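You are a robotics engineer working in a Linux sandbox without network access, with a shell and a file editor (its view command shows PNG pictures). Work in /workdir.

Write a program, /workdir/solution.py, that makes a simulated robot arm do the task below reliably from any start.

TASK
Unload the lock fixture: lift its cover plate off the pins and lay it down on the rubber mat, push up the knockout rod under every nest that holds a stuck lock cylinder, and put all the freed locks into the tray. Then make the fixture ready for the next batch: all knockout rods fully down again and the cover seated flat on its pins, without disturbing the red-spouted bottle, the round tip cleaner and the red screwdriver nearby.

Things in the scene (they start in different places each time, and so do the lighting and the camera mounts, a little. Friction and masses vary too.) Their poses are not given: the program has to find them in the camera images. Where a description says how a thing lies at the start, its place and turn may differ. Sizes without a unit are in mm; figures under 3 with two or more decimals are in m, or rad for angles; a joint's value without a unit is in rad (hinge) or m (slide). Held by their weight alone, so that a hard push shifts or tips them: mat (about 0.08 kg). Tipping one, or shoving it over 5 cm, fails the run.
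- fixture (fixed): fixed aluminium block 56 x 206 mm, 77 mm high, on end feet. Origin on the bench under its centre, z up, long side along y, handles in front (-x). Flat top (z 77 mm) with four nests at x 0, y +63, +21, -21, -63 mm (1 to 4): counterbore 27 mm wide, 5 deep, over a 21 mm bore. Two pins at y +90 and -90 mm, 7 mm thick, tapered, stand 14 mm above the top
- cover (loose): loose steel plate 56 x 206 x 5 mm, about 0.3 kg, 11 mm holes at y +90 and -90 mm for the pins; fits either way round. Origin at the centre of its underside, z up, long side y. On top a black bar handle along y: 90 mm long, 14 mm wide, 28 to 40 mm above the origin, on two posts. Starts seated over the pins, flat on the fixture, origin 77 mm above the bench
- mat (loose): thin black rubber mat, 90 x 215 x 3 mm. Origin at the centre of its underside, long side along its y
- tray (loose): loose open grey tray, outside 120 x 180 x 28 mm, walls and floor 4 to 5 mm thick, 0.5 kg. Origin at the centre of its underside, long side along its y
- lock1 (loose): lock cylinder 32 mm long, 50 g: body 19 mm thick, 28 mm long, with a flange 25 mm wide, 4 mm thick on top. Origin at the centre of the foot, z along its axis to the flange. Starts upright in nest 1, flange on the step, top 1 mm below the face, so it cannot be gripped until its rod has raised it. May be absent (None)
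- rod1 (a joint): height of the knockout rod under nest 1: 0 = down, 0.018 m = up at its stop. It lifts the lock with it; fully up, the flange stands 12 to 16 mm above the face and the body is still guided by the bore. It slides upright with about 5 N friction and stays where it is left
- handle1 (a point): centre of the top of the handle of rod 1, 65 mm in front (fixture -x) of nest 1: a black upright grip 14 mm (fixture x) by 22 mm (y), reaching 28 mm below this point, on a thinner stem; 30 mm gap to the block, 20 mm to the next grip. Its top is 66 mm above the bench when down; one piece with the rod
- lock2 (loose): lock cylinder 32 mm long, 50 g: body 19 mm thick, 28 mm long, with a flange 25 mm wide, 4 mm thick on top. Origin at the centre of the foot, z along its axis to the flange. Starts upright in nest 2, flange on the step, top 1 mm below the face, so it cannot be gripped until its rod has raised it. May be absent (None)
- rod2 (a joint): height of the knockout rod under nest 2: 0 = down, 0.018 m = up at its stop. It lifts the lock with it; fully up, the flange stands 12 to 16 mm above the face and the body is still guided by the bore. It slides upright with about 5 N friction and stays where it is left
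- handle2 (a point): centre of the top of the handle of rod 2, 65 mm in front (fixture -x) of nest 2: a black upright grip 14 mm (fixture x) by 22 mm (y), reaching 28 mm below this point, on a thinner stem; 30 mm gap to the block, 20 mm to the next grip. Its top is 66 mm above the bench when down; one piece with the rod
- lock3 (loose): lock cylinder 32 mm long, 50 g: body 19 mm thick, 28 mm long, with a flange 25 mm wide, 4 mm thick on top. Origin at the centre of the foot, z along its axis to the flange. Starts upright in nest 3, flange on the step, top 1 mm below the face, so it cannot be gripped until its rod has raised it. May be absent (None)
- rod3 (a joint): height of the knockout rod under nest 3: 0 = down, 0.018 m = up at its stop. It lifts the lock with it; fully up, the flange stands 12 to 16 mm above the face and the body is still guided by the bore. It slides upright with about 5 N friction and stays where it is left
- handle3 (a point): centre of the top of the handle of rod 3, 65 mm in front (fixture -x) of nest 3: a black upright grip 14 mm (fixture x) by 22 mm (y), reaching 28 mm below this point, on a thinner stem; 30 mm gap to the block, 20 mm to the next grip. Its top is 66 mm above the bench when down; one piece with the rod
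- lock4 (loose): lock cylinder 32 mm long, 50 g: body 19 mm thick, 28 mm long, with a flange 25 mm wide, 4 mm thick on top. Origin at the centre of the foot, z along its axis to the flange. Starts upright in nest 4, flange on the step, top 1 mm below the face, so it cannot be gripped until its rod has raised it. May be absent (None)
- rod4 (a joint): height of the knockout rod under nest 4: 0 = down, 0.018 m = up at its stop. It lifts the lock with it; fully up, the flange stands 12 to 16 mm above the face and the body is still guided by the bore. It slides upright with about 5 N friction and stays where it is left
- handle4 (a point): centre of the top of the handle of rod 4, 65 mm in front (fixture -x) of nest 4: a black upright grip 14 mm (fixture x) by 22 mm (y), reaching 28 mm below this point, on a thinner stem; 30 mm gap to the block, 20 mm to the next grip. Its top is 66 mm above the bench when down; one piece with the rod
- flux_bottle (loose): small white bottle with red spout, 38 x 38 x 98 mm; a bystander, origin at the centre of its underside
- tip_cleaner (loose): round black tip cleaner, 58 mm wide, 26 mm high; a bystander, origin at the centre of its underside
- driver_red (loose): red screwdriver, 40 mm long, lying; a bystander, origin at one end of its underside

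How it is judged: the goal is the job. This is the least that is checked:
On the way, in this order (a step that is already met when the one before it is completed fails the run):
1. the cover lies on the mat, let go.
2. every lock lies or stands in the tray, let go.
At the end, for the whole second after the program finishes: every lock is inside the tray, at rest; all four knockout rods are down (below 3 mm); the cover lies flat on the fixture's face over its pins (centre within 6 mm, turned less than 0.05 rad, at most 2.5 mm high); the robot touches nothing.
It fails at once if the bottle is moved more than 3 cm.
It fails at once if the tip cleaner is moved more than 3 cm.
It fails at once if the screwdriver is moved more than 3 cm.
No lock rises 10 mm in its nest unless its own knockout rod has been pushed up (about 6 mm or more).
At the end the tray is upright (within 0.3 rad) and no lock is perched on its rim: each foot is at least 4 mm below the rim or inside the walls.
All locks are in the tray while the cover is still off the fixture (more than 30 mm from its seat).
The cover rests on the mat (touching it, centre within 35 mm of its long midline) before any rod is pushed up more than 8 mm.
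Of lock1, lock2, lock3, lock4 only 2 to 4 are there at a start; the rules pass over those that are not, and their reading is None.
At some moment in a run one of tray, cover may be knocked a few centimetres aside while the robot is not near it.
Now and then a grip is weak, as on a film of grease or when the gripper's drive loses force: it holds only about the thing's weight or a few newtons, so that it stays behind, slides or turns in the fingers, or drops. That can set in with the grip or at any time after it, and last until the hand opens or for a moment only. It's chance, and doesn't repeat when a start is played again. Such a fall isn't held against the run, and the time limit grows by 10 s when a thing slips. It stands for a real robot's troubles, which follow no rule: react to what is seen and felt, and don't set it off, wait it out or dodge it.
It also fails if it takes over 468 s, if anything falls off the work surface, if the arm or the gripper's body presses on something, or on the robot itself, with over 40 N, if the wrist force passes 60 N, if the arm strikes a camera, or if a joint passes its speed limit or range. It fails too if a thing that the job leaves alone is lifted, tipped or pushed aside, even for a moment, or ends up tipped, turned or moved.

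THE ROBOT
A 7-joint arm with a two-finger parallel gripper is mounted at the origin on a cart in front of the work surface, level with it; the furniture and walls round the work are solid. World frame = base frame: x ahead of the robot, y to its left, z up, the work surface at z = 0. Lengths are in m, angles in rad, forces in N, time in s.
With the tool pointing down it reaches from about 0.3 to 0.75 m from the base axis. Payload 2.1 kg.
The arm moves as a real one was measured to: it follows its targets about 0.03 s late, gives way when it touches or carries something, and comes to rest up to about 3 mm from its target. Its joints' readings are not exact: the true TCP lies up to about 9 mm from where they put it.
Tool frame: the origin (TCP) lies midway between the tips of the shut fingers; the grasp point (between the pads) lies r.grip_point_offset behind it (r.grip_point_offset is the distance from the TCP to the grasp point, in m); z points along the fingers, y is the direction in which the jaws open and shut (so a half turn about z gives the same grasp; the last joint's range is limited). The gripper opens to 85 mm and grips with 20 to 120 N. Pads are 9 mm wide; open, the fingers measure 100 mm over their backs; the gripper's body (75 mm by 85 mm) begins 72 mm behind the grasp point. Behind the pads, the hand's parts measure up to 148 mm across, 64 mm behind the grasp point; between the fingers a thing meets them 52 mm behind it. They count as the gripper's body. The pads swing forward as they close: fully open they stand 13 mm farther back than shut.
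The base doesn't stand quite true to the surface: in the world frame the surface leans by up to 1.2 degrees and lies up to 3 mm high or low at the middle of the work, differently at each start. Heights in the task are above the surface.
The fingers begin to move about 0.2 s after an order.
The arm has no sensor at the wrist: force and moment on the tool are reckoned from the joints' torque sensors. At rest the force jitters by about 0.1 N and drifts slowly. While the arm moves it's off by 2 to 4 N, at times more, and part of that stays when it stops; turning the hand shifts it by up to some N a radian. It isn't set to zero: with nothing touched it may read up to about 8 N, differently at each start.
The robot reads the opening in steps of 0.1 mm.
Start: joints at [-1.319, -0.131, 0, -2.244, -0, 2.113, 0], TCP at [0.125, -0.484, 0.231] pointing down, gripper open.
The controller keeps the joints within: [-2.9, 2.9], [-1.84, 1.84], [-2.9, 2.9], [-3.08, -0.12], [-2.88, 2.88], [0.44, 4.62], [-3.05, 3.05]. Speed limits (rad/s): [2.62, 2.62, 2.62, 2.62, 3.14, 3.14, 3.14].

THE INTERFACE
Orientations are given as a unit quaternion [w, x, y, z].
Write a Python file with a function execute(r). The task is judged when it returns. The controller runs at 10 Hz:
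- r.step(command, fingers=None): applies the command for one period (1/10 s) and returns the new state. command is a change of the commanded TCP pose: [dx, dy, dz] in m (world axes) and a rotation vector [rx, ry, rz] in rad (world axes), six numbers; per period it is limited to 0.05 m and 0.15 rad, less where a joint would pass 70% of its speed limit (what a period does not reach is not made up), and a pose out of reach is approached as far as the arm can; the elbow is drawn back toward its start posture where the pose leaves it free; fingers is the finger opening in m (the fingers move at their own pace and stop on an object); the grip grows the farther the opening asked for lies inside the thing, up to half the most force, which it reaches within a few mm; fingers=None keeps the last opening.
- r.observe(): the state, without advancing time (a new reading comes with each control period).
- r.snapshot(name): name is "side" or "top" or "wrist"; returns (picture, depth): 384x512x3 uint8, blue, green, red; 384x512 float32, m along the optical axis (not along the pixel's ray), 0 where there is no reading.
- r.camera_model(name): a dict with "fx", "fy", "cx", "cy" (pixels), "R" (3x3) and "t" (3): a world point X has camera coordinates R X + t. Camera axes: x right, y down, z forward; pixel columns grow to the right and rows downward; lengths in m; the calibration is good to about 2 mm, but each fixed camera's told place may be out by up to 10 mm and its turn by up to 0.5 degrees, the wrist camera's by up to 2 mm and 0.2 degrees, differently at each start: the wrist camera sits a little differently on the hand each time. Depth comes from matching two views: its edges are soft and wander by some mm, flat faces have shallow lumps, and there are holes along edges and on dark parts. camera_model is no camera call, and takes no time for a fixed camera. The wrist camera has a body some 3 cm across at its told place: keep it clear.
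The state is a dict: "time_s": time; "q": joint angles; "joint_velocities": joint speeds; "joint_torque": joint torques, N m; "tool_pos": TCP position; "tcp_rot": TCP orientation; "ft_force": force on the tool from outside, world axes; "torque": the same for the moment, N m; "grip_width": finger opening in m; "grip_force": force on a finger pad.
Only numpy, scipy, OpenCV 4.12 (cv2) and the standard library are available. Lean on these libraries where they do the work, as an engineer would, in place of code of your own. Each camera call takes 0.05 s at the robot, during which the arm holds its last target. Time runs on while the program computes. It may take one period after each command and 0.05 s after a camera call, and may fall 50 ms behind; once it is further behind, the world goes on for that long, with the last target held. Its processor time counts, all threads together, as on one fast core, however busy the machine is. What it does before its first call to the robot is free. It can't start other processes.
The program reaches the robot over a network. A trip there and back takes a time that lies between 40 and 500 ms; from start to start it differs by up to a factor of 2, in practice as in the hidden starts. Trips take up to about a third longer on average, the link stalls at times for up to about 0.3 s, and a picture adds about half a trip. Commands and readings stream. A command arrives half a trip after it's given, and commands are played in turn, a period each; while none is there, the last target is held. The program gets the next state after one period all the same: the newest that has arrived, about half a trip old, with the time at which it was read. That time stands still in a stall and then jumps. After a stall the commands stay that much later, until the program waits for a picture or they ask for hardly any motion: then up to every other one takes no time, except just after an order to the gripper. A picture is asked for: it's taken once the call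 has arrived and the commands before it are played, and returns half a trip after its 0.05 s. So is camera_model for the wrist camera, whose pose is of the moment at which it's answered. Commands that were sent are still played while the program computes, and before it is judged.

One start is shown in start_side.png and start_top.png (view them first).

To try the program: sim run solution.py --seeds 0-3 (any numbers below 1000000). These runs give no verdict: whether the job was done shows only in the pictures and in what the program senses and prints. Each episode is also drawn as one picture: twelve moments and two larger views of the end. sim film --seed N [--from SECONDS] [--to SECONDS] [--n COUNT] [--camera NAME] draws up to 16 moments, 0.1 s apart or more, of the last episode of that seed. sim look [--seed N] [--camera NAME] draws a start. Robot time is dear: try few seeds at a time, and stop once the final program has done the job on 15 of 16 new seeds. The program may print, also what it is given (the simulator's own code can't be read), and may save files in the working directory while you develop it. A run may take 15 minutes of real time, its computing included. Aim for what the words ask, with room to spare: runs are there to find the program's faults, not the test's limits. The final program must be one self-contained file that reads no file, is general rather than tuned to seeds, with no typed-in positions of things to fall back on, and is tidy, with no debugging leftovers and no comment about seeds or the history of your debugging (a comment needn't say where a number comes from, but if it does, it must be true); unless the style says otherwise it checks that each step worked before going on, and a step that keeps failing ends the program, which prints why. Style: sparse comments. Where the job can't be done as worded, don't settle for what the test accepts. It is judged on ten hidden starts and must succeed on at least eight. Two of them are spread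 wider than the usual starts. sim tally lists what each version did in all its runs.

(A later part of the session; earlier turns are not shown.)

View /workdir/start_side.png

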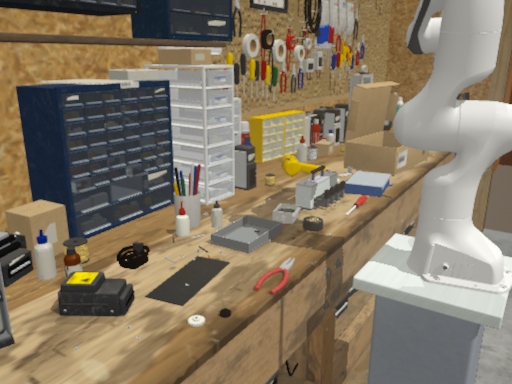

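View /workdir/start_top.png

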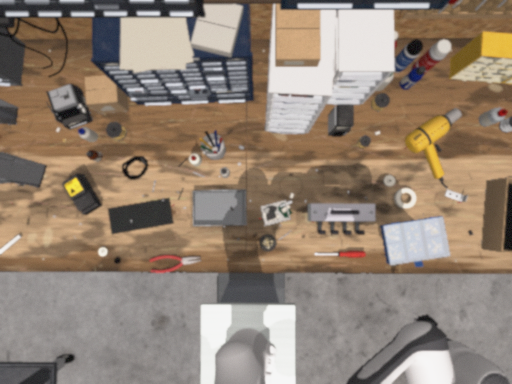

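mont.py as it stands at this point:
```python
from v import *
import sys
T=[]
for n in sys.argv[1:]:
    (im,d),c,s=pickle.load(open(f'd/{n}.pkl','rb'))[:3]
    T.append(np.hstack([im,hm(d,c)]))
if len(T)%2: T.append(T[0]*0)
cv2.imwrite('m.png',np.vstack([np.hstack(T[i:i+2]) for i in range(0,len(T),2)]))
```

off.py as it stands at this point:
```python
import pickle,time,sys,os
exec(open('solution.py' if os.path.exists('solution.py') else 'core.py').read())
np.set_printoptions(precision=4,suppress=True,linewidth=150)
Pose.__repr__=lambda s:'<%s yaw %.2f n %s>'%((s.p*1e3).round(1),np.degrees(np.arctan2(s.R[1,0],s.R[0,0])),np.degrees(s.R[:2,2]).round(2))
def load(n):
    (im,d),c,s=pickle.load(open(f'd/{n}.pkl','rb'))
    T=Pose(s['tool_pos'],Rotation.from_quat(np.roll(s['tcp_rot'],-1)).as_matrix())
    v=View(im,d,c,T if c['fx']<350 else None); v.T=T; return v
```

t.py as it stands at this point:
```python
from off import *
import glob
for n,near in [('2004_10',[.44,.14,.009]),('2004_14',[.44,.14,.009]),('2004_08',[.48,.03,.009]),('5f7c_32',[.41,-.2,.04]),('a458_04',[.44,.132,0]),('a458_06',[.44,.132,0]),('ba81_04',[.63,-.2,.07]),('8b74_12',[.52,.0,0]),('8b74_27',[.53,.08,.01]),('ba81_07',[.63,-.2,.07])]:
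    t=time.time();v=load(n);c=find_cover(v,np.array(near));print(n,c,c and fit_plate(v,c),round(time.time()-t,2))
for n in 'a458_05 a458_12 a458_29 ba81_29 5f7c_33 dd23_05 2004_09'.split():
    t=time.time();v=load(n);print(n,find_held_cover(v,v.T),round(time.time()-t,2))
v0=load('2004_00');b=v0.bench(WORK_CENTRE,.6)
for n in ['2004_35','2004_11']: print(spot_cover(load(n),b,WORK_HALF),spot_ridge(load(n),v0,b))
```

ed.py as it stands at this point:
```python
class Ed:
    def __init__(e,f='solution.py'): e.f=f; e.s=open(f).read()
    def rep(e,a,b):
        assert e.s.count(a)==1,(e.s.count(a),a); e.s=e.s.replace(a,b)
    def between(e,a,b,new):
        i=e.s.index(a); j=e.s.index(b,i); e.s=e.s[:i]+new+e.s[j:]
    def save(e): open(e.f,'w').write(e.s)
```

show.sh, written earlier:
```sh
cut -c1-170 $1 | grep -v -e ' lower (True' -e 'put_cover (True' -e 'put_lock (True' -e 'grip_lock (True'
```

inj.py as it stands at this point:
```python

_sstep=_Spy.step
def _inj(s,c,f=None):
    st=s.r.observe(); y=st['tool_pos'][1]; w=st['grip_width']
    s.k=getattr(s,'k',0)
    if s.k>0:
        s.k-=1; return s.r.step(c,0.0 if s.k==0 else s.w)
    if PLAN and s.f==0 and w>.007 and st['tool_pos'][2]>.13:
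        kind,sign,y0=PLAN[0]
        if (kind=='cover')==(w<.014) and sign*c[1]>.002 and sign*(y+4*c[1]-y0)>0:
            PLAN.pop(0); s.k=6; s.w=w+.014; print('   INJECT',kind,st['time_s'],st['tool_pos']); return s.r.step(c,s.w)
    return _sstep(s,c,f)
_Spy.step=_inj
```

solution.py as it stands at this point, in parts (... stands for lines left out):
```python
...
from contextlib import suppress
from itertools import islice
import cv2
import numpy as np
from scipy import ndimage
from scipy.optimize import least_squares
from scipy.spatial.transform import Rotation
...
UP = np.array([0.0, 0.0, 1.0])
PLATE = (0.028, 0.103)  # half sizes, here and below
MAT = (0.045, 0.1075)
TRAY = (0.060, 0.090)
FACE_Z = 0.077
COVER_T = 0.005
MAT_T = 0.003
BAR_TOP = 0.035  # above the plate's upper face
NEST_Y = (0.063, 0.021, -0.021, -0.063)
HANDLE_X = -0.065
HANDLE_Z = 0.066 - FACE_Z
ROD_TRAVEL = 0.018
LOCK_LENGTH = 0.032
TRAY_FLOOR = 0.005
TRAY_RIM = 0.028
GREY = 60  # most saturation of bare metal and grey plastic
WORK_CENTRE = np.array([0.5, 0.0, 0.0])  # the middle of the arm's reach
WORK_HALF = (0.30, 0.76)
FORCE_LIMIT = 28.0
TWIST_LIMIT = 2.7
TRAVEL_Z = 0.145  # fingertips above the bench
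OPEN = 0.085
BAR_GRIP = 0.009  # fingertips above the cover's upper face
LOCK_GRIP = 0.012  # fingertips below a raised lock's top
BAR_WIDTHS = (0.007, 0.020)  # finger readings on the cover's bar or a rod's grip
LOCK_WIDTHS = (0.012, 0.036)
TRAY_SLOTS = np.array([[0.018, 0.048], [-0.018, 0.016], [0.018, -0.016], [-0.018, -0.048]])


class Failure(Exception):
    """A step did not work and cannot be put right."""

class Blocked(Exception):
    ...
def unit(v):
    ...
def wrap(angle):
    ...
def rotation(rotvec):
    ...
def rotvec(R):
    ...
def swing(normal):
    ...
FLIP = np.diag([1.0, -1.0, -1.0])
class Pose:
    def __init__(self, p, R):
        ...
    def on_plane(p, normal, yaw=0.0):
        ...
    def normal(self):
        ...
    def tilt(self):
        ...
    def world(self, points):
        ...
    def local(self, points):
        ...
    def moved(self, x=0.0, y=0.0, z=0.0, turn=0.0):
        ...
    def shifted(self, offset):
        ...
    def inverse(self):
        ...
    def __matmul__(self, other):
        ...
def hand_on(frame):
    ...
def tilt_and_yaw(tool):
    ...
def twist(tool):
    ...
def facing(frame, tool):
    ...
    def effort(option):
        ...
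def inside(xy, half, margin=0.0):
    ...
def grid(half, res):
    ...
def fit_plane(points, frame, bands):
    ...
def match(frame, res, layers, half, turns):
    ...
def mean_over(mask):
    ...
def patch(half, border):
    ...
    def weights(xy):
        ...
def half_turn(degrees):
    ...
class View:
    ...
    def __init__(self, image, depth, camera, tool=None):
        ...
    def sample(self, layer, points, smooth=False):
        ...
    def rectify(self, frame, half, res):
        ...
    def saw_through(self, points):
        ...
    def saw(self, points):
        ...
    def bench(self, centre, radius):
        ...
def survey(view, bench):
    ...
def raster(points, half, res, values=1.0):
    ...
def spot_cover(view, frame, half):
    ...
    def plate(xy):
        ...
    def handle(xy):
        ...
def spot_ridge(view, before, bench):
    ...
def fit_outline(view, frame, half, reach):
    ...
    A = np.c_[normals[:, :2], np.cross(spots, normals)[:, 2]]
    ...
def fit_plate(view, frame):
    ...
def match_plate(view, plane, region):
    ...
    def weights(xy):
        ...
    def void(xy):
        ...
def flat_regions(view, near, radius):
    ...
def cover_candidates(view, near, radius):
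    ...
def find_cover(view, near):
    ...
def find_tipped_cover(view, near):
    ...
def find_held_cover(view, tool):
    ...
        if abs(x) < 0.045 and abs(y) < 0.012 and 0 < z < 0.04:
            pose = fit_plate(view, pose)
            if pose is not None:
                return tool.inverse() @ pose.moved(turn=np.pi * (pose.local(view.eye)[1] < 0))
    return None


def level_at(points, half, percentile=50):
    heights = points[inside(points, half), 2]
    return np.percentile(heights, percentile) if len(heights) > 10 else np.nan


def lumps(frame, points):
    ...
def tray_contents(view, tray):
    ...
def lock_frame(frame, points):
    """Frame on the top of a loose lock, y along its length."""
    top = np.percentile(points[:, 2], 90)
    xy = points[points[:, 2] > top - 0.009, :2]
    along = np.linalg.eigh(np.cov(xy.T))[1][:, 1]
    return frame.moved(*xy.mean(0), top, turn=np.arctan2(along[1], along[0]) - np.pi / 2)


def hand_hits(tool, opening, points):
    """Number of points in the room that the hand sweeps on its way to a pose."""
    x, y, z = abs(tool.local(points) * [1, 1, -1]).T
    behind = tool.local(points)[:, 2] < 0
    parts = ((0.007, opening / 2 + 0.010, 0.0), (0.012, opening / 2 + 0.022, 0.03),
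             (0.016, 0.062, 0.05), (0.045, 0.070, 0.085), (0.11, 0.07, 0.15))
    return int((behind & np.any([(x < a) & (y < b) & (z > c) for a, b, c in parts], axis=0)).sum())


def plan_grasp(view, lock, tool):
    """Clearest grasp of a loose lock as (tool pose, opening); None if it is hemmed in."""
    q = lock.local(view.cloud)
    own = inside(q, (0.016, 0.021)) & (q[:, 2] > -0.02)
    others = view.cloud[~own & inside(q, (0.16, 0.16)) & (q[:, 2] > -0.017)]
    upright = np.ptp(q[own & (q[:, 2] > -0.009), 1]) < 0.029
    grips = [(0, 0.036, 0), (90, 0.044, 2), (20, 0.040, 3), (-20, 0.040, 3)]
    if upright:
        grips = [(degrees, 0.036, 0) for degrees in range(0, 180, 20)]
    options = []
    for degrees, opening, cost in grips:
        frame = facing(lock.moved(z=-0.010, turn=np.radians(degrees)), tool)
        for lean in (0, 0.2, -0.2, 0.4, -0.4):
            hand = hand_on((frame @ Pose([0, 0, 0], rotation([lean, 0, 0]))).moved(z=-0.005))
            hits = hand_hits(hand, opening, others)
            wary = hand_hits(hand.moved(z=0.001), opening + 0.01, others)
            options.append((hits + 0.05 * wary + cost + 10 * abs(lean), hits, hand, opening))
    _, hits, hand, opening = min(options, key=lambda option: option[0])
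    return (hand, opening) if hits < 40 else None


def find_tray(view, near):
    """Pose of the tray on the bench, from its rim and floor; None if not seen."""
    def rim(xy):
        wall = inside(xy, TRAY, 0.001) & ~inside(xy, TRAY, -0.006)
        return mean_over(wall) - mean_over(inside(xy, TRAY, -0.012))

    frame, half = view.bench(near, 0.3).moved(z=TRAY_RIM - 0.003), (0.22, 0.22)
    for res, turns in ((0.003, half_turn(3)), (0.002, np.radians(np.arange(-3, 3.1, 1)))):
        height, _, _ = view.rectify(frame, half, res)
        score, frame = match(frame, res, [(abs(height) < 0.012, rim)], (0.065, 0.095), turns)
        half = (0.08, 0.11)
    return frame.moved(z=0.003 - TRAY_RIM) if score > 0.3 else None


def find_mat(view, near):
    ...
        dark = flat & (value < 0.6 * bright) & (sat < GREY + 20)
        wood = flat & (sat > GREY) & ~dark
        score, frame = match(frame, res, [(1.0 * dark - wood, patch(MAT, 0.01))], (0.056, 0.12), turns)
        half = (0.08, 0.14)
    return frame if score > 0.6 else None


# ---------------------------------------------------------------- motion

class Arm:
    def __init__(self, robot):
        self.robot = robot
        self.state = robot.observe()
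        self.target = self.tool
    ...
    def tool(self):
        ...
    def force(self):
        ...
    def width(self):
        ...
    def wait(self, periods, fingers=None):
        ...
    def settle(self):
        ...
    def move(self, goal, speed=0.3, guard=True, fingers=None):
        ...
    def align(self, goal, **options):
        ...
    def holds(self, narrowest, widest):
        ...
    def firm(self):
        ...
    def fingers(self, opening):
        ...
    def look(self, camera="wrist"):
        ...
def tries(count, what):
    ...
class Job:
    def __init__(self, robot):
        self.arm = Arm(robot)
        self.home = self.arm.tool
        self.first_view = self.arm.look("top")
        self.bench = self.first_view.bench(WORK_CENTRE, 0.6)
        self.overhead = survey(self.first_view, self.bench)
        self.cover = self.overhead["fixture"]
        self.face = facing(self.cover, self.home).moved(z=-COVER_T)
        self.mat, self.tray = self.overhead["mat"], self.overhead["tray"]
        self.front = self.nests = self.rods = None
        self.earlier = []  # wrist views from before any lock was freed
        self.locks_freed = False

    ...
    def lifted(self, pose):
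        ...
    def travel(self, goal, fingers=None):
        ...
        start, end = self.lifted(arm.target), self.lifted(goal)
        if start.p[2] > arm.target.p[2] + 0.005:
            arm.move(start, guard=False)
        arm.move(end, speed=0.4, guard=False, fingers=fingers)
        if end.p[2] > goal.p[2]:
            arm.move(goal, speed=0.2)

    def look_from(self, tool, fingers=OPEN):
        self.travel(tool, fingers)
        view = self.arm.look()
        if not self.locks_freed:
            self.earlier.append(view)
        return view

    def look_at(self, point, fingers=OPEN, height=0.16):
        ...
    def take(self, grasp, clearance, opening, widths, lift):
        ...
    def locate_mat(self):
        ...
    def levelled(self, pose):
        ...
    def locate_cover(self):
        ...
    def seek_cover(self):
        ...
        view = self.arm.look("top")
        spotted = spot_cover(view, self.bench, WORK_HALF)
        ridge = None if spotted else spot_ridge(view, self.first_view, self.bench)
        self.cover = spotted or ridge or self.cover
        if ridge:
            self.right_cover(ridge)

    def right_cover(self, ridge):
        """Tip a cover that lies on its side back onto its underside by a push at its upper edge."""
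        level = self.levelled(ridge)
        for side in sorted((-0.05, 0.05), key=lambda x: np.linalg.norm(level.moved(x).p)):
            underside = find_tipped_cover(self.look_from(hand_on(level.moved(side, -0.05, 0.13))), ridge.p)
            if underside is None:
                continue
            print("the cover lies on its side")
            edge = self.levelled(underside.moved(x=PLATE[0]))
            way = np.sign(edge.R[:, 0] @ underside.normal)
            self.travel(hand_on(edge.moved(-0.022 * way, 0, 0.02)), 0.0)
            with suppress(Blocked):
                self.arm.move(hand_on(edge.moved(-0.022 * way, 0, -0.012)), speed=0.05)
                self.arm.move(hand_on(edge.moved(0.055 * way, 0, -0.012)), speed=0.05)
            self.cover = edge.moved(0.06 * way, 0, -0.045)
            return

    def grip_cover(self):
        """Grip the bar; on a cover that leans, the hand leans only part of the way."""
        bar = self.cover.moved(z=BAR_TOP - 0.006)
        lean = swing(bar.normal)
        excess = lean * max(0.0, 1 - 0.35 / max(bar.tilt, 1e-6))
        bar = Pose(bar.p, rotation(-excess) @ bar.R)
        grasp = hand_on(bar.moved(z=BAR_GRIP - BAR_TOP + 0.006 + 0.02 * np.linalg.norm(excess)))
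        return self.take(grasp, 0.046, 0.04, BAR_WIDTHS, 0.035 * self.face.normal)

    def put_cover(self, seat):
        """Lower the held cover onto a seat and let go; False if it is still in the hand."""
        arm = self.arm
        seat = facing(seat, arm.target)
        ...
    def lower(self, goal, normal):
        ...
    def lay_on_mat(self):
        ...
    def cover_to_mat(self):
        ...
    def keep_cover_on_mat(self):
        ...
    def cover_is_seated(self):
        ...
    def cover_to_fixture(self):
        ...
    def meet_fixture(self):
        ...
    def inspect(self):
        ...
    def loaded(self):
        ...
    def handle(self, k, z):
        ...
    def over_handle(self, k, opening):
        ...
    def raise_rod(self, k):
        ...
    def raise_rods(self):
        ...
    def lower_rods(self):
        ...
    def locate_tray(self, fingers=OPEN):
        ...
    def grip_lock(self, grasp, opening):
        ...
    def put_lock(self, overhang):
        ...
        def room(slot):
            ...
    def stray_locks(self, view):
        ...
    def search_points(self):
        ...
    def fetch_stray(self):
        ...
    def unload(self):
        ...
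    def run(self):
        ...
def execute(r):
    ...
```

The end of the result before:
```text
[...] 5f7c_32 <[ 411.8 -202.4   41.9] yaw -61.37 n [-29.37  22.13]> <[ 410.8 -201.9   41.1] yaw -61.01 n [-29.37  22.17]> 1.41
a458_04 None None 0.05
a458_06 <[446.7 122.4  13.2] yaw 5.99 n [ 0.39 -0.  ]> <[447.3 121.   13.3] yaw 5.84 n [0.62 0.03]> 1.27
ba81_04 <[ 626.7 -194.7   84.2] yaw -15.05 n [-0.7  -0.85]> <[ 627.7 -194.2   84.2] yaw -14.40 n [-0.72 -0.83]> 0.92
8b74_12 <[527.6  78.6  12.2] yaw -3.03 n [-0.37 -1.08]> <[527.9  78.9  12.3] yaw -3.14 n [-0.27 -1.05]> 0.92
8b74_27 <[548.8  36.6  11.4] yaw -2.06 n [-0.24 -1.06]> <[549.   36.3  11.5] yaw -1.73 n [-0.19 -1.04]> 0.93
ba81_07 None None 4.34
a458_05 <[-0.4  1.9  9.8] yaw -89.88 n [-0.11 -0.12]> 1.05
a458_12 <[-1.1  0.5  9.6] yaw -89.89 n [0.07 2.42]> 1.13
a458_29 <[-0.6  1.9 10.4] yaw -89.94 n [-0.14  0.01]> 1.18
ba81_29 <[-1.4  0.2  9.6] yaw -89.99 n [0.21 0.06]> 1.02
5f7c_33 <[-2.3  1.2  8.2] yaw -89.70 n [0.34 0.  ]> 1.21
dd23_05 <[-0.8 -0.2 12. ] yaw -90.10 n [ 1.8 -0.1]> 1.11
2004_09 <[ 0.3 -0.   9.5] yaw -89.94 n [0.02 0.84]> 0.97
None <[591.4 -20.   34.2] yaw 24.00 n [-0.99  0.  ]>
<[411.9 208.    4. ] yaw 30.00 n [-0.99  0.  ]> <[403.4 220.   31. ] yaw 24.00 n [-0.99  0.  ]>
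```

```bash
cd /workdir; sed -i 's/if PLAN and s.f==0 and/if PLAN and s.f==0 and st["grip_force"]>20 and st["time_s"]>getattr(s,"t",0)+5 and/; s/PLAN.pop(0);/PLAN.pop(0); s.t=st["time_s"];/' inj.py
mk(){ cat solution.py dbg.py inj.py > $1; echo "PLAN=$2" >> $1; }
mk i1.py "[('cover',-1,.02),('cover',-1,-.03)]"; echo "Job.unload=Job.inspect" >> i1.py
mk i2.py "[('lock',1,-.3),('lock',1,-.19),('lock',1,-.14),('lock',1,-.02)]"
sim run i1.py --seeds 3 > log1.txt; sim run i2.py --seeds 0 >> log1.txt; sh show.sh log1.txt
```

```text
seed 3: ran (149.04 s, 15.33 s of it while the program computed)
  peaks (forces smoothed over 0.04 s; joint_speed as a share of its limit): {'wrist_N': 37.17, 'joint_speed': 0.33}
  printed:
    TAG 2004
    [0][1][2]   8.6 locate_tray (<[496.  301.    4.2] yaw 32.00 n [-1.35 -0.33]>, 0)
    [3]  11.2 locate_mat <[440.  140.    4.4] yaw 34.00 n [-1.37 -0.45]>
    [4]  13.8 locate_cover (<[ 548.3 -252.9   84.1] yaw -1.64 n [-1.47 -0.26]>, 'rel face', <[ 1.4 11.1  8.5] yaw 0.36 n [-0.48 -0.28]>, 'rel mat', array([-128., -387.,  
      19.0 grip_cover (True, 'w 11.3 gf 60')
    [5]   held <[-0.3  0.4  9.3] yaw -89.89 n [-0.05 -0.16]>
    [6]  30.7 locate_cover (<[438.4 139.3   9.1] yaw 33.75 n [-1.37 -0.34]>, 'rel face', <[-123.   388.5  -68.9] yaw 35.38 n [ 0.11 -0.07]>, 'rel mat', array([-2.,  0.,  
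    [7]  33.7 inspect (<[ 548.4 -253.1   79. ] yaw -1.75 n [-1.45 -0.21]>, array([ -0.8,  -0.7,  -0.8, -32.8]), array([ 0.2,  0.3,  0.2, -0. ]))
    [8]  36.5 locate_cover (<[438.3 139.5   9. ] yaw 33.73 n [-1.46 -0.33]>, 'rel face', <[-123.7  388.7  -68.6] yaw 35.47 n [-0.01 -0.12]>, 'rel mat', array([-2.,  0.,  
      43.5 grip_cover (True, 'w 11.4 gf 59')
       INJECT cover 44.7 [0.4394 0.129  0.1403]
       !grip 45.5 w 25.5 gf 0 [ 503. -103.  143.]
       !grip 45.9 w 9.5 gf 0 [ 537. -223.  143.]
       !grip 46.0 w 0.1 gf 0 [ 542. -239.  143.]
    [10][11][12]the cover lies on its side
    [13][14][15]the cover lies on its side
    [16][17][18]the cover lies on its side
    [19][20][21]the cover lies on its side
    [22][23][24]the cover lies on its side
    [25][26][27]the cover lies on its side
    stopped: could not find the cover lying handle up in 6 tries
seed 3 drawn, picture: /workdir/pics/film_13_3.png
1 run
seed 0: ran (249.68 s, 9.1 s of it while the program computed)
  peaks (forces smoothed over 0.04 s; joint_speed as a share of its limit): {'wrist_N': 23.47, 'joint_speed': 0.5}
  printed:
    TAG 16f7
    [0][1][2]   7.6 locate_tray (<[441.8 145.    8.1] yaw 85.00 n [-0.11 -0.71]>, 0)
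    [3]  10.2 locate_mat <[468.  360.   15.2] yaw -10.00 n [-0.11 -0.64]>
    [4]  14.1 locate_cover (<[ 524.3 -288.1   86.9] yaw -16.17 n [-0.27 -0.57]>, 'rel face', <[3.6 2.2 6.1] yaw 1.83 n [-0.45 -0.  ]>, 'rel mat', array([ 168., -628.,   7
      19.6 grip_cover (True, 'w 11.3 gf 60')
    [5]   held <[-0.2 -0.   9.7] yaw -89.90 n [-0.08 -0.03]>
    [6]  33.8 locate_cover (<[466.7 359.5  19.9] yaw -9.89 n [-0.04 -0.98]>, 'rel face', <[-235.8  605.1  -68.1] yaw 6.28 n [ 0.34 -0.33]>, 'rel mat', array([-1., -1.,  5
    [7]  38.2 inspect (<[ 524.4 -288.    81.7] yaw -16.17 n [-0.22 -0.62]>, array([ -0.7, -36.7,  -0.7,  -0.6]), array([0.2, 0.2, 0.1, 0.2]))
    3 locks in the fixture
    [8][9][10][11]  65.2 inspect (<[ 524.1 -288.4   82. ] yaw -16.14 n [-0.23 -0.5 ]>, array([ 16.1, -35.8,  16.1,  16.1]), array([17.9,  0.2, 18.1, 17.9]))
    the grip did not hold
      70.8 grip_lock (False, 'w 42.0 gf 0')
    [12][13]  76.3 locate_tray (<[398.  153.3   8.5] yaw 85.00 n [-0.16 -0.72]>, 0)
    [14]  79.6 inspect (<[ 524.2 -288.1   81.8] yaw -16.16 n [-0.23 -0.56]>, array([ 15.9, -35.7,  16.2,  16. ]), array([17.8,  0. , 18. , 17.9]))
       INJECT lock 86.2167 [ 0.5422 -0.2281  0.1376]
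       !grip 87.0 w 34.4 gf 0 [ 481. -105.  151.]
       !grip 87.5 w 15.9 gf 0 [397.  56. 154.]
       !grip 87.6 w 6.0 gf 0 [391.  69. 154.]
       !grip 87.7 w 0.0 gf 0 [382.  85. 154.]
    [15]  88.8 locate_tray (<[398.  153.3   8.4] yaw 85.00 n [-0.12 -0.72]>, 0)
      88.8 put_lock (False, 'w 0.0 gf 0')
    [16]  90.7 locate_tray (<[398.  153.3   8.5] yaw 85.00 n [-0.14 -0.71]>, 0)
    [17]  94.2 inspect (<[ 524.4 -287.8   81.9] yaw -16.10 n [-0.2  -0.57]>, array([-18.6, -35.8,  16.1,  16.2]), array([17.5, -0.1, 18.1, 17.7]))
    [18][19]fetching a dropped lock
       INJECT lock 105.8667 [ 0.493  -0.1713  0.1406]
       !grip 106.7 w 28.4 gf 0 [ 474. -127.  150.]
       !grip 107.0 w 25.9 gf 0 [449. -69. 151.]
       !grip 107.2 w 8.7 gf 0 [440. -48. 152.]
       !grip 107.2 w 0.1 gf 0 [433. -32. 152.]
    [20] 109.3 locate_tray (<[400.  153.1   8.6] yaw 85.00 n [-0.15 -0.72]>, 0)
     109.3 put_lock (False, 'w 0.0 gf 0')
     109.3 fetch_stray (True, 'w 0.0 gf 0')
       INJECT lock 116.9 [ 0.5072 -0.2735  0.1488]
       !grip 117.7 w 34.4 gf 0 [417. -11. 153.]
       !grip 118.2 w 28.6 gf 0 [383.  87. 154.]
       !grip 118.3 w 12.3 gf 0 [382.  89. 154.]
    [21] 119.3 locate_tray (<[398.  153.3   8.4] yaw 85.00 n [-0.13 -0.7 ]>, 0)
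     119.3 put_lock (False, 'w 0.0 gf 0')
    [22] 121.1 locate_tray (<[400.  153.1   8.6] yaw 85.00 n [-0.14 -0.71]>, 0)
    [23] 124.3 inspect (<[ 524.2 -288.    81.8] yaw -16.14 n [-0.16 -0.6 ]>, array([-17.6, -35.9, -17.5,  16.2]), array([17.5, -0.1, 17.6, 17.8]))
    [24][25][26][27]fetching a dropped lock
    the grip did not hold
     140.4 grip_lock (False, 'w 43.9 gf 7')
     140.4 fetch_stray (True, 'w 43.9 gf 7')
    the grip did not hold
     148.8 grip_lock (False, 'w 42.0 gf 0')
    [28] 152.5 locate_tray (<[397.8 151.4   8.2] yaw 85.00 n [-0.1 -0.7]>, 0)
    [29] 156.0 inspect (<[ 524.3 -288.    81.8] yaw -16.17 n [-0.24 -0.57]>, array([-17.4, -35.7, -17. ,  15.9]), array([17.6,  0.1, 17.8, 17.9]))
    [30][31][32][33][34][35]fetching a dropped lock
       INJECT lock 174.4833 [0.4262 0.0333 0.1436]
       !grip 175.3 w 28.4 gf 0 [380.  87. 154.]
    [36] 176.3 locate_tray (<[398.  153.4   8.6] yaw 85.00 n [-0.15 -0.73]>, 1)
     176.3 put_lock (False, 'w 0.0 gf 0')
     176.3 fetch_stray (True, 'w 0.0 gf 0')
    [37] 186.2 locate_tray (<[397.8 151.4   8.3] yaw 85.00 n [-0.11 -0.7 ]>, 1)
    [38] 193.0 locate_tray (<[400.  153.2   8.6] yaw 85.00 n [-0.16 -0.74]>, 2)
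    [39] 196.6 inspect (<[ 524.2 -288.2   82. ] yaw -16.18 n [-0.23 -0.58]>, array([-18.3, -35.6, -17.1, -17.2]), array([17.6, -0.1, 17.6, 17.5]))
    [40][41][42][43][44][45][46][47][48][49][50][51][52][53][54][55][56][57][58][59][60][61] 248.2 fetch_stray (False, 'w 85.0 gf 0')
    stopped: a dropped lock cannot be found or reached
seed 0 drawn, picture: /workdir/pics/film_14_0.png
1 run
```

```bash
cd /workdir; python3 mont.py 2004_{12,15,18} 16f7_{19,25,27,35,41}
```

View /workdir/m.png

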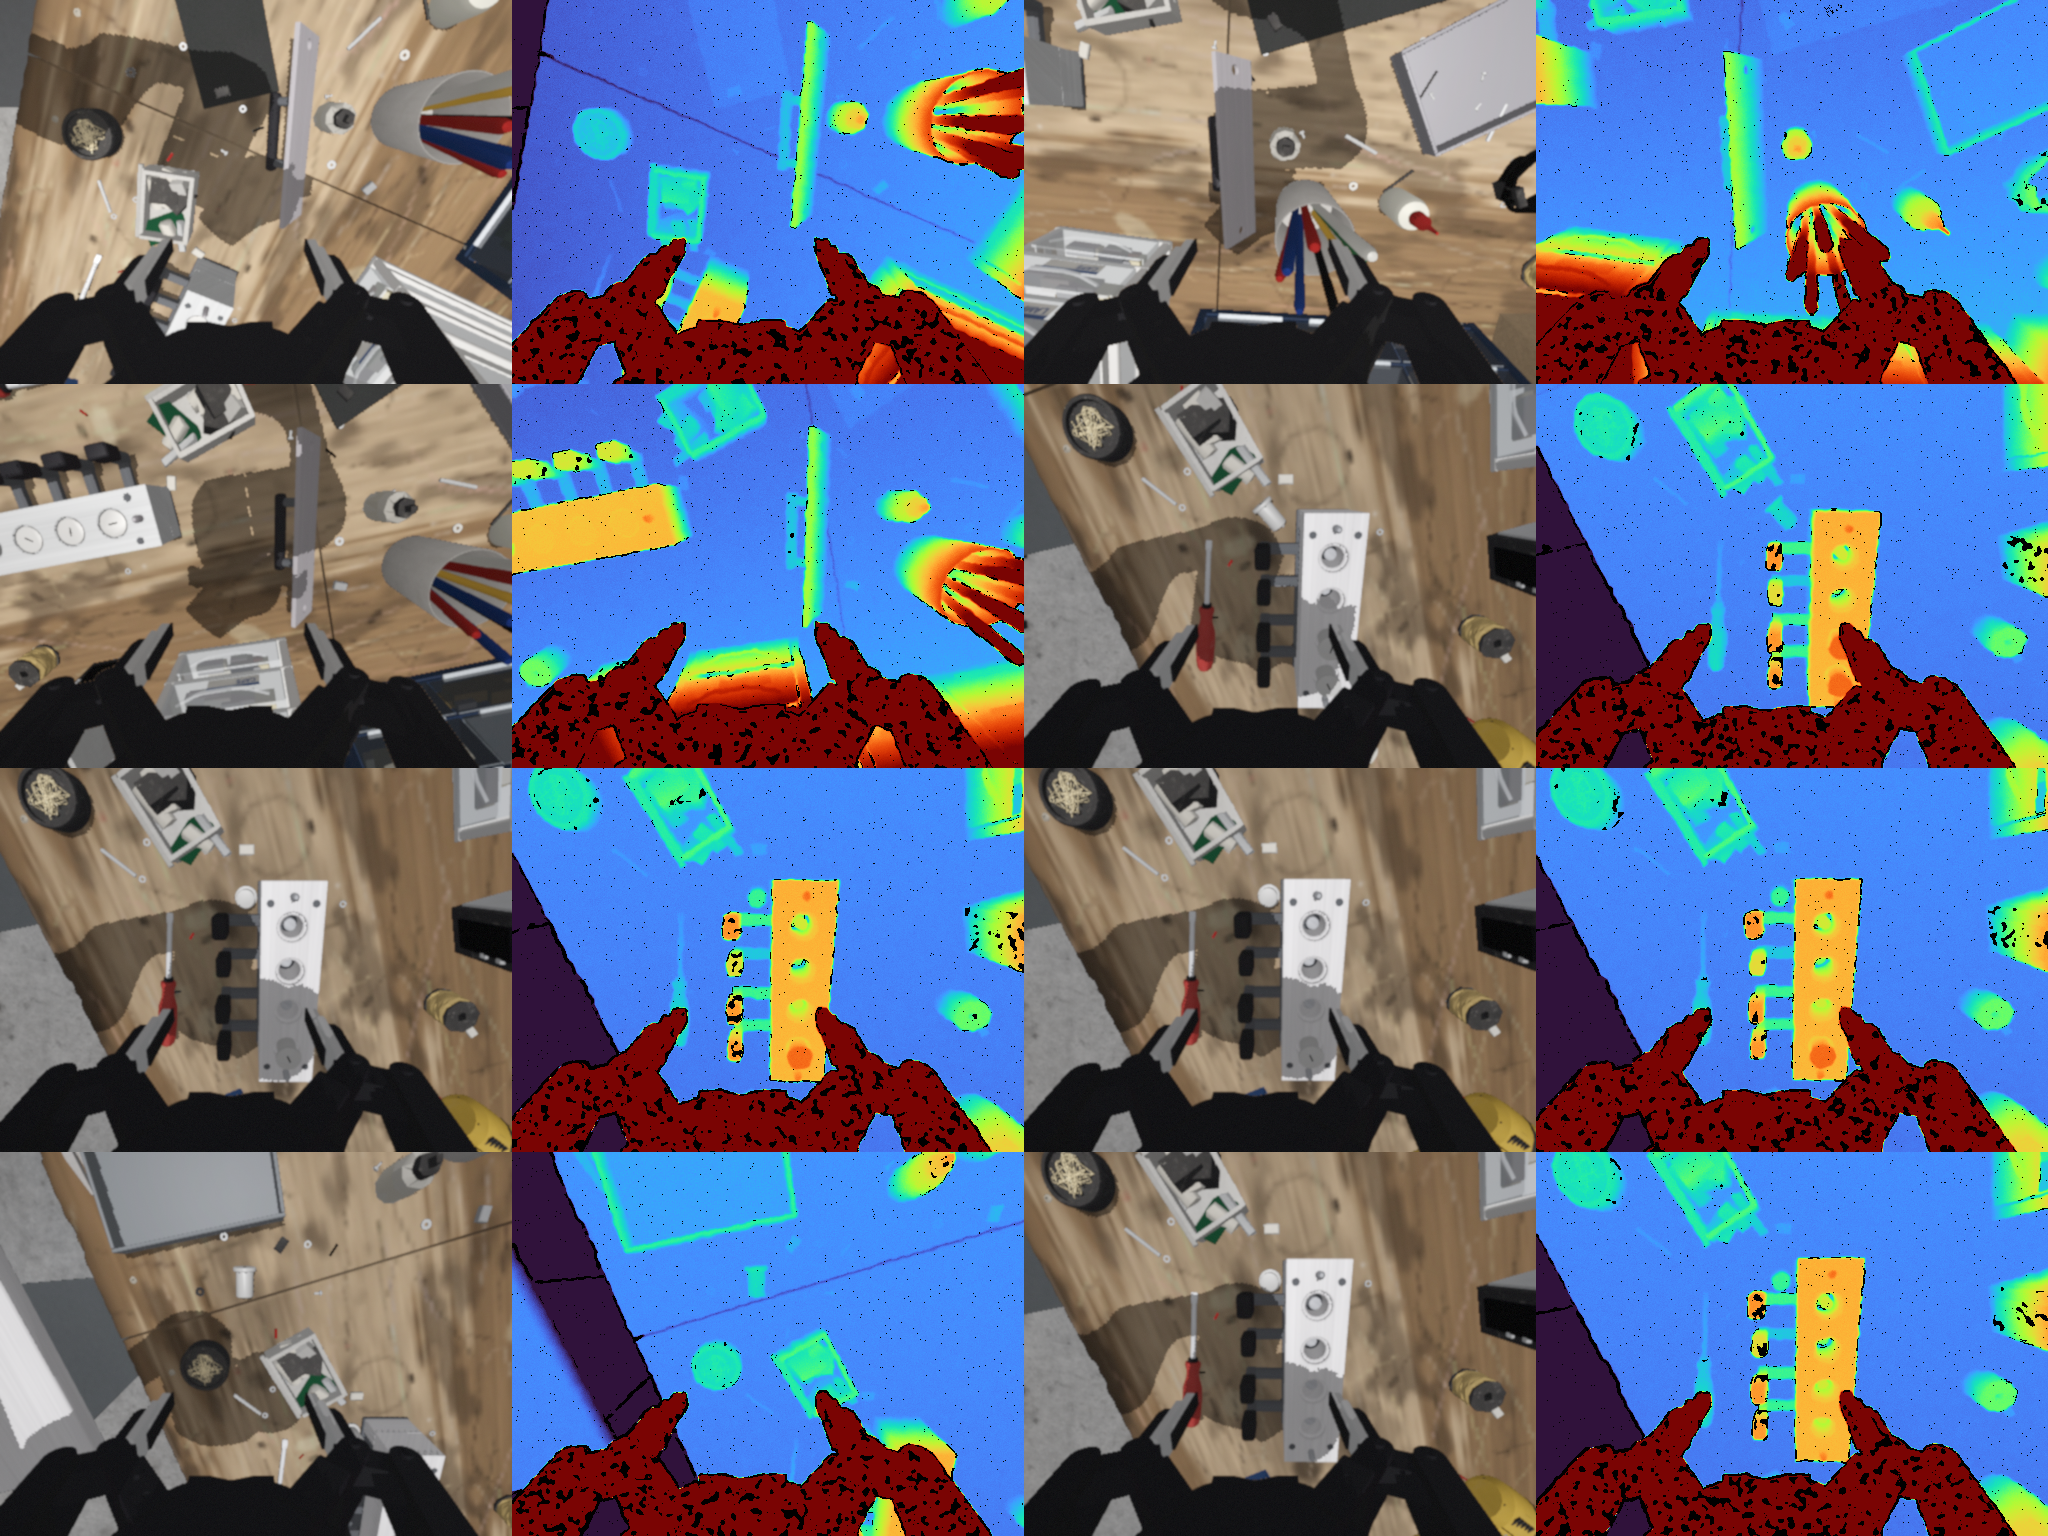

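```bash
cd /workdir; cat > t.py <<'E'
from off import *
img=np.zeros((500,1700,3),'u1')
for k,n in enumerate(['a3','a458_17']):
    (im,d),c,s=pickle.load(open(f'd/{n}.pkl','rb')); v=View(im,d,c); q=load(n).T.local(v.points)
    g=np.hypot(*np.gradient(d)); m=(q[...,2]<.002)&inside(q,(.03,.09))&(cv2.dilate(g,np.ones((3,3)))<.004)
    q=q[m]
    for p in q: cv2.circle(img,(int(k*850+400+p[1]*4000),int(480+p[2]*4000)),1,(255,255,255),-1)
for x in range(0,1700,40): cv2.line(img,(x,0),(x,500),(0,70,0))
for y in range(0,500,40): cv2.line(img,(0,y),(1700,y),(0,70,0))
cv2.imwrite('m.png',img)
E
python3 t.py
```

View /workdir/m.png

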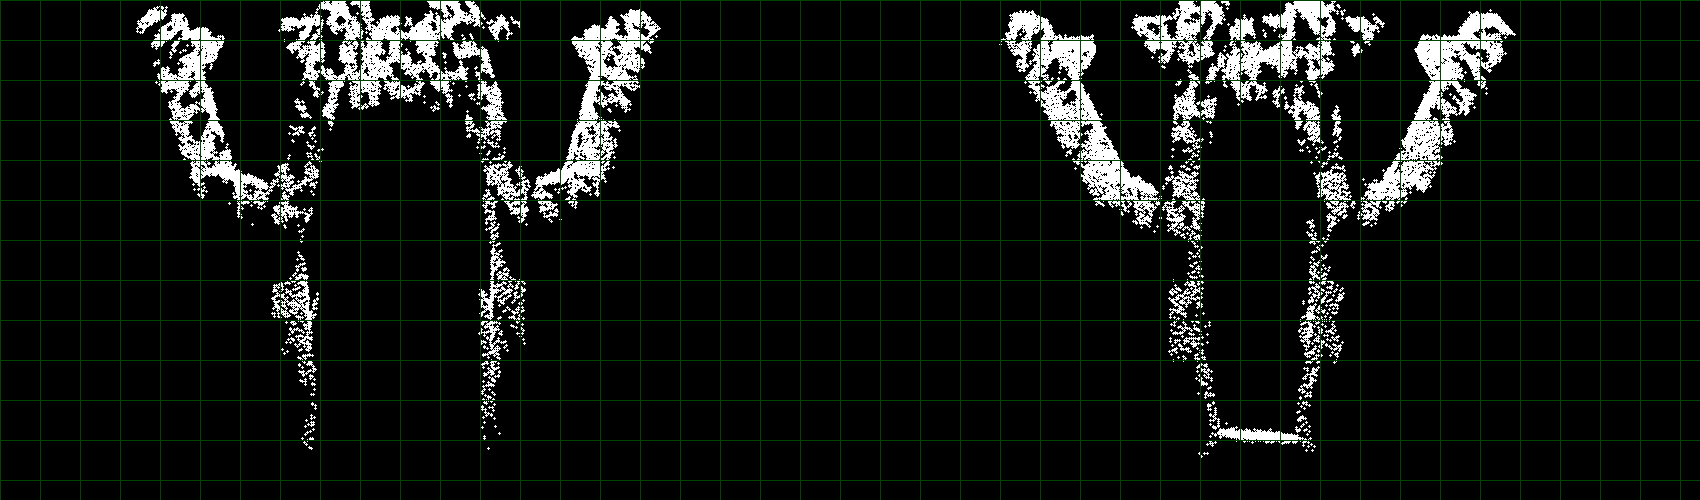

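```bash
cd /workdir; python3 - <<'E'
from ed import Ed
e=Ed()
e.between("def hand_hits","# ---------------------------------------------------------------- motion",'''def hand_hits(tool, opening, points):
    """Number of points in the room that the hand sweeps on its way to a pose."""
    x, y, z = tool.local(points).T
    x, y, jaw = abs(x), abs(y), opening / 2
    parts = ((0.007, jaw + 0.008, 0.0), (0.011, jaw + 0.013, 0.025), (0.016, jaw + 0.037, 0.057),
             (0.021, 0.069, 0.074), (0.042, 0.069, 0.087), (0.11, 0.069, 0.15))
    return int(np.any([(x < a) & (y < b) & (z < -c) for a, b, c in parts], axis=0).sum())


def plan_grasp(view, lock, tool):
    """Clearest grasp of a loose lock as (tool pose, opening); None if it is hemmed in."""
    q = lock.local(view.cloud)
    own = inside(q, (0.015, 0.020)) & (abs(q[:, 2] + 0.008) < 0.013)
    others = view.cloud[~own & inside(q, (0.13, 0.13)) & (q[:, 2] > -0.017)]
    top = q[own & (q[:, 2] > -0.007)]
    if np.ptp(top[:, 1]) < 0.028:  # standing on either end
        grips = [(degrees, np.ptp(top[:, 0]) + 0.010, 0.011, 0) for degrees in range(0, 180, 15)]
    else:
        grips = [(0, 0.034, 0.015, 0), (90, 0.042, 0.015, 2), (20, 0.038, 0.015, 3), (-20, 0.038, 0.015, 3)]
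    leans = [(0, 0, 0)] + [size * np.array(axis) for size in (0.2, -0.2, 0.4, -0.4)
                           for axis in ((1, 0, 0), (0, 0.6, 0))]
    options = []
    for degrees, opening, depth, cost in grips:
        frame = facing(lock.moved(z=0.005 - depth, turn=np.radians(degrees)), tool)
        for lean in leans:
            hand = hand_on((frame @ Pose([0, 0, 0], rotation(lean))).moved(z=-0.005))
            hits = hand_hits(hand, opening, others)
            near_misses = hand_hits(hand.moved(z=0.001), opening + 0.008, others)
            options.append((hits + 0.05 * near_misses + cost + 10 * np.linalg.norm(lean), hits, hand, opening))
    _, hits, hand, opening = min(options, key=lambda option: option[0])
    return (hand, opening) if hits < 40 else None


''')
e.rep('''        self.cover = self.overhead["fixture"]
''','''        seen = self.first_view.cloud
        self.tall = seen[(self.bench.local(seen)[:, 2] > TRAVEL_Z - 0.02) & (seen[:, 0] > self.home.p[0] + 0.2)]
        self.cover = self.overhead["fixture"]
''')
e.rep('''    def look_from(self, tool, fingers=OPEN):
''','''    def crowded(self, tool):
        return (np.linalg.norm(self.tall[:, :2] - tool.p[:2], axis=1) < 0.1).sum() > 5

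    def look_from(self, tool, fingers=OPEN):
        """Take a wrist picture, drawn back toward the base if tall things stand near the pose."""
        while self.crowded(tool) and np.linalg.norm(tool.p[:2]) > 0.4:
            tool = tool.shifted(-0.01 * unit(tool.p * [1, 1, 0]))
''')
e.between("    def right_cover","    def grip_cover",'''    def right_cover(self, ridge):
        """Take a cover that lies on its side by its upper edge, stand it on the mat and tip it over."""
        arm, level = self.arm, self.levelled(ridge)
        for side in sorted((-0.05, 0.05), key=lambda x: np.linalg.norm(level.moved(x).p)):
            underside = find_tipped_cover(self.look_from(hand_on(level.moved(side, -0.05, 0.13))), ridge.p)
            if underside is not None:
                break
        else:
            return
        print("the cover lies on its side")
        depth = 0.016
        edge = self.levelled(underside.moved(x=PLATE[0] - 0.008, z=-COVER_T / 2))
        way = np.sign(edge.R[:, 0] @ underside.normal)
        grasp = hand_on((edge @ Pose([0, 0, 0], rotation([0, -0.25 * way, 0]))).moved(z=0.008 - depth))
        if not self.take(grasp, 0.035, 0.03, EDGE_WIDTHS, 0.04 * UP):
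            return
        self.cover = facing(self.mat, arm.target)
        stand = self.cover.moved(-PLATE[0] * way, 0, 2 * PLATE[0] - depth)
        self.travel(hand_on(stand.moved(z=0.02)))
        with suppress(Blocked):
            arm.move(hand_on(stand), speed=0.03)
            arm.fingers(0.022)
            arm.move(hand_on(stand.moved(0.055 * way)), speed=0.04)

''')
e.rep("LOCK_WIDTHS =","EDGE_WIDTHS = (0.0008, 0.012)\nLOCK_WIDTHS =")
e.save()
E
cat > t.py <<'E'
from off import *
J=Job.__new__(Job);J.earlier=[load('16f7_%02d'%i) for i in (1,2,3,4,6,7,11)];J.tray=Pose.on_plane([.398,.153,.008],UP,np.radians(85));J.front=1
J.face=fit_plate(load('16f7_11'),Pose.on_plane([.5241,-.2884,.082],UP,np.radians(-16.1)));J.nests=np.array([-.02,-.02,-.02,.016])
for n in (19,25,27,35,41):
    v=load('16f7_%d'%n);t=time.time();L=J.stray_locks(v);print(n,L,[J.face.local(l.p) for l in L],[plan_grasp(v,l,v.T) for l in L],time.time()-t)
E
python3 t.py
mk(){ cat solution.py dbg.py inj.py > $1; echo "PLAN=$2" >> $1; }
mk i1.py "[('cover',-1,.02)]"; echo "Job.unload=Job.inspect" >> i1.py
sim run i1.py --seeds 3 > log1.txt; sh show.sh log1.txt
```

```text
19 [<[ 496.  -175.8   27.9] yaw 25.85 n [-0.2  -0.55]>] [array([-0.0584,  0.0998, -0.0549])] [(<[ 496.5 -176.5   13. ] yaw -64.23 n [ 5.16 -9.71]>, 0.034)] 0.17926383018493652
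25 [<[ 506.9 -193.2   38.3] yaw -44.84 n [-0.21 -0.55]>] [array([-0.0432,  0.0862, -0.0445])] [None] 0.1588149070739746
27 [<[ 507.1 -192.8   38.5] yaw 108.69 n [-0.21 -0.56]>] [array([-0.043 ,  0.0866, -0.0443])] [(<[ 507.8 -194.5   23.8] yaw -71.47 n [  7.34 -20.62]>, 0.042)] 0.08281087875366211
35 [<[426.   34.6  29.5] yaw -16.42 n [-0.16 -0.64]>] [array([-0.1842,  0.2824, -0.0548])] [(<[426.1  34.8  14.5] yaw -106.42 n [0.16 0.64]>, 0.034)] 0.06669306755065918
41 [<[ 504.9 -196.7   38.2] yaw 99.13 n [-0.21 -0.57]>] [array([-0.0441,  0.0823, -0.0445])] [None] 0.0934443473815918
seed 3: stopped at 7.53 s: the program stopped with an error, or used up its computing time (7.53 s, 0.82 s of it while the program computed)
  peaks (forces smoothed over 0.04 s; joint_speed as a share of its limit): {'wrist_N': 1.9, 'joint_speed': 0.32}
  printed:
    Traceback (most recent call last):
      File "/workdir/i1.py", line 1022, in execute
        Job(r).run()
        ~~~~~~~~~~^^
      File "/workdir/i1.py", line 1011, in run
        self.locate_tray()
        ~~~~~~~~~~~~~~~~^^
      File "/workdir/i1.py", line 1049, in g
        try: out=f(self,*a,**k)
                 ~^^^^^^^^^^^^^
      File "/workdir/i1.py", line 913, in locate_tray
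        tray = find_tray(view, self.tray.p)
               ^^^^^^^^^
    NameError: name 'find_tray' is not defined
    TAG 2004
    [0][1][2]
seed 3 drawn, picture: /workdir/pics/film_15_3.png
1 run
```

```bash
cd /workdir; python3 - <<'E'
from ed import Ed
e=Ed();o=open('i2.py').read()
t=o[o.index('def find_tray'):o.index('# ---------------------------------------------------------------- motion')]
e.rep("def level_at",t+"def level_at")
e.rep('''    top = q[own & (q[:, 2] > -0.007)]
    if np.ptp(top[:, 1]) < 0.028:  # standing on either end
        grips = [(degrees, np.ptp(top[:, 0]) + 0.010, 0.011, 0) for degrees in range(0, 180, 15)]
''','''    width, length = 4 * q[own & (q[:, 2] > -0.006), :2].std(0)
    if length < 1.3 * width:  # standing on either end
        grips = [(degrees, min(width, 0.025) + 0.010, 0.011, 0) for degrees in range(0, 180, 15)]
''')
e.save()
E
sed -i 's/^    return (hand, opening) if hits < 40 else None/&/' solution.py; python3 t.py
cat > undef.py <<'E'
import ast,builtins,sys
t=ast.parse(open('solution.py').read())
d={n.id for n in ast.walk(t) if isinstance(n,ast.Name) and isinstance(n.ctx,ast.Store)}|{n.name for n in ast.walk(t) if isinstance(n,(ast.FunctionDef,ast.ClassDef,ast.ExceptHandler))}|{n.arg for n in ast.walk(t) if isinstance(n,ast.arg)}|{(n.asname or n.name) for n in ast.walk(t) if isinstance(n,ast.alias)}
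u={n.id for n in ast.walk(t) if isinstance(n,ast.Name) and isinstance(n.ctx,ast.Load)}|{n.attr for n in ast.walk(t) if isinstance(n,ast.Attribute)}
print('undef',{n.id for n in ast.walk(t) if isinstance(n,ast.Name)}-d-set(dir(builtins)),'unused',d-u)
E
python3 undef.py
mk(){ cat solution.py dbg.py inj.py > $1; echo "PLAN=$2" >> $1; }
mk i1.py "[('cover',-1,.02)]"; echo "Job.unload=Job.inspect" >> i1.py
sim run i1.py --seeds 3 > log1.txt; sh show.sh log1.txt
```

```text
19 [<[ 496.  -175.8   27.9] yaw 25.85 n [-0.2  -0.55]>] [array([-0.0584,  0.0998, -0.0549])] [(<[ 496.5 -176.5   13. ] yaw -64.23 n [ 5.16 -9.71]>, 0.034)] 0.08841061592102051
25 [<[ 506.9 -193.2   38.3] yaw -44.84 n [-0.21 -0.55]>] [array([-0.0432,  0.0862, -0.0445])] [None] 0.08870410919189453
27 [<[ 507.1 -192.8   38.5] yaw 108.69 n [-0.21 -0.56]>] [array([-0.043 ,  0.0866, -0.0443])] [(<[ 507.8 -194.5   23.8] yaw -71.47 n [  7.34 -20.62]>, 0.042)] 0.08521389961242676
35 [<[426.   34.6  29.5] yaw -16.42 n [-0.16 -0.64]>] [array([-0.1842,  0.2824, -0.0548])] [(<[426.1  34.8  14.5] yaw -106.42 n [0.16 0.64]>, 0.034)] 0.07075190544128418
41 [<[ 504.9 -196.7   38.2] yaw 99.13 n [-0.21 -0.57]>] [array([-0.0441,  0.0823, -0.0445])] [None] 0.16437745094299316
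undef set() unused {None, '_', '__matmul__', 'execute', '__init__'}
seed 3: ran (95.44 s, 8.78 s of it while the program computed)
  peaks (forces smoothed over 0.04 s; joint_speed as a share of its limit): {'wrist_N': 11.79, 'joint_speed': 0.32}
  printed:
    TAG 2004
    [0][1][2]   8.6 locate_tray (<[496.  301.    4.1] yaw 32.00 n [-1.34 -0.33]>, 0)
    [3]  11.2 locate_mat <[440.  140.    4.4] yaw 34.00 n [-1.36 -0.45]>
    [4]  13.9 locate_cover (<[ 548.1 -253.4   84.1] yaw -1.70 n [-1.46 -0.26]>, 'rel face', <[ 1.2 10.7  8.6] yaw 0.30 n [-0.46 -0.28]>, 'rel mat', array([-128., -387.,  
      19.1 grip_cover (True, 'w 11.3 gf 60')
    [5]   held <[-0.9  0.5  9.6] yaw -89.89 n [-0.05 -0.08]>
    [6]  31.2 locate_cover (<[438.4 139.3   9.1] yaw 33.82 n [-1.42 -0.34]>, 'rel face', <[-123.2  388.9  -68.9] yaw 35.51 n [ 0.04 -0.07]>, 'rel mat', array([-2.,  0.,  
    [7]  34.3 inspect (<[ 548.4 -253.2   79. ] yaw -1.71 n [-1.45 -0.22]>, array([ -0.5,  -0.8,  -1. , -33.9]), array([0.1, 0.4, 0.2, 0. ]))
    [8]  37.1 locate_cover (<[438.3 139.5   9. ] yaw 33.79 n [-1.41 -0.32]>, 'rel face', <[-123.5  388.9  -68.7] yaw 35.49 n [ 0.05 -0.1 ]>, 'rel mat', array([-2.,  0.,  
      44.2 grip_cover (True, 'w 11.4 gf 59')
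       INJECT cover 45.375 [0.4384 0.1307 0.1404]
       !grip 46.2 w 25.5 gf 0 [ 504. -106.  143.]
       !grip 46.6 w 10.7 gf 0 [ 537. -222.  143.]
       !grip 46.7 w 0.1 gf 0 [ 542. -239.  143.]
    [10][11][12]the cover lies on its side
    [13]  76.3 locate_cover (<[436.6 137.9   9.1] yaw 33.54 n [-1.37 -0.3 ]>, 'rel face', <[-125.2  387.2  -68.6] yaw 35.24 n [ 0.09 -0.08]>, 'rel mat', array([-4.,  0., 
      82.7 grip_cover (True, 'w 11.3 gf 59')
    [14]   held <[ 0.2  0.6 15.7] yaw -90.00 n [ 0.27 -0.1 ]>
    [15]  93.6 locate_cover (<[ 547.3 -253.4   84.2] yaw -1.69 n [-1.5 -0.2]>, 'rel face', <[-1.  -0.2  5.2] yaw 0.03 n [-0.05  0.02]>, 'rel mat', array([-129., -387.,   
    done: locks in the tray, rods down, cover seated
seed 3 drawn, picture: /workdir/pics/film_16_3.png
1 run
```

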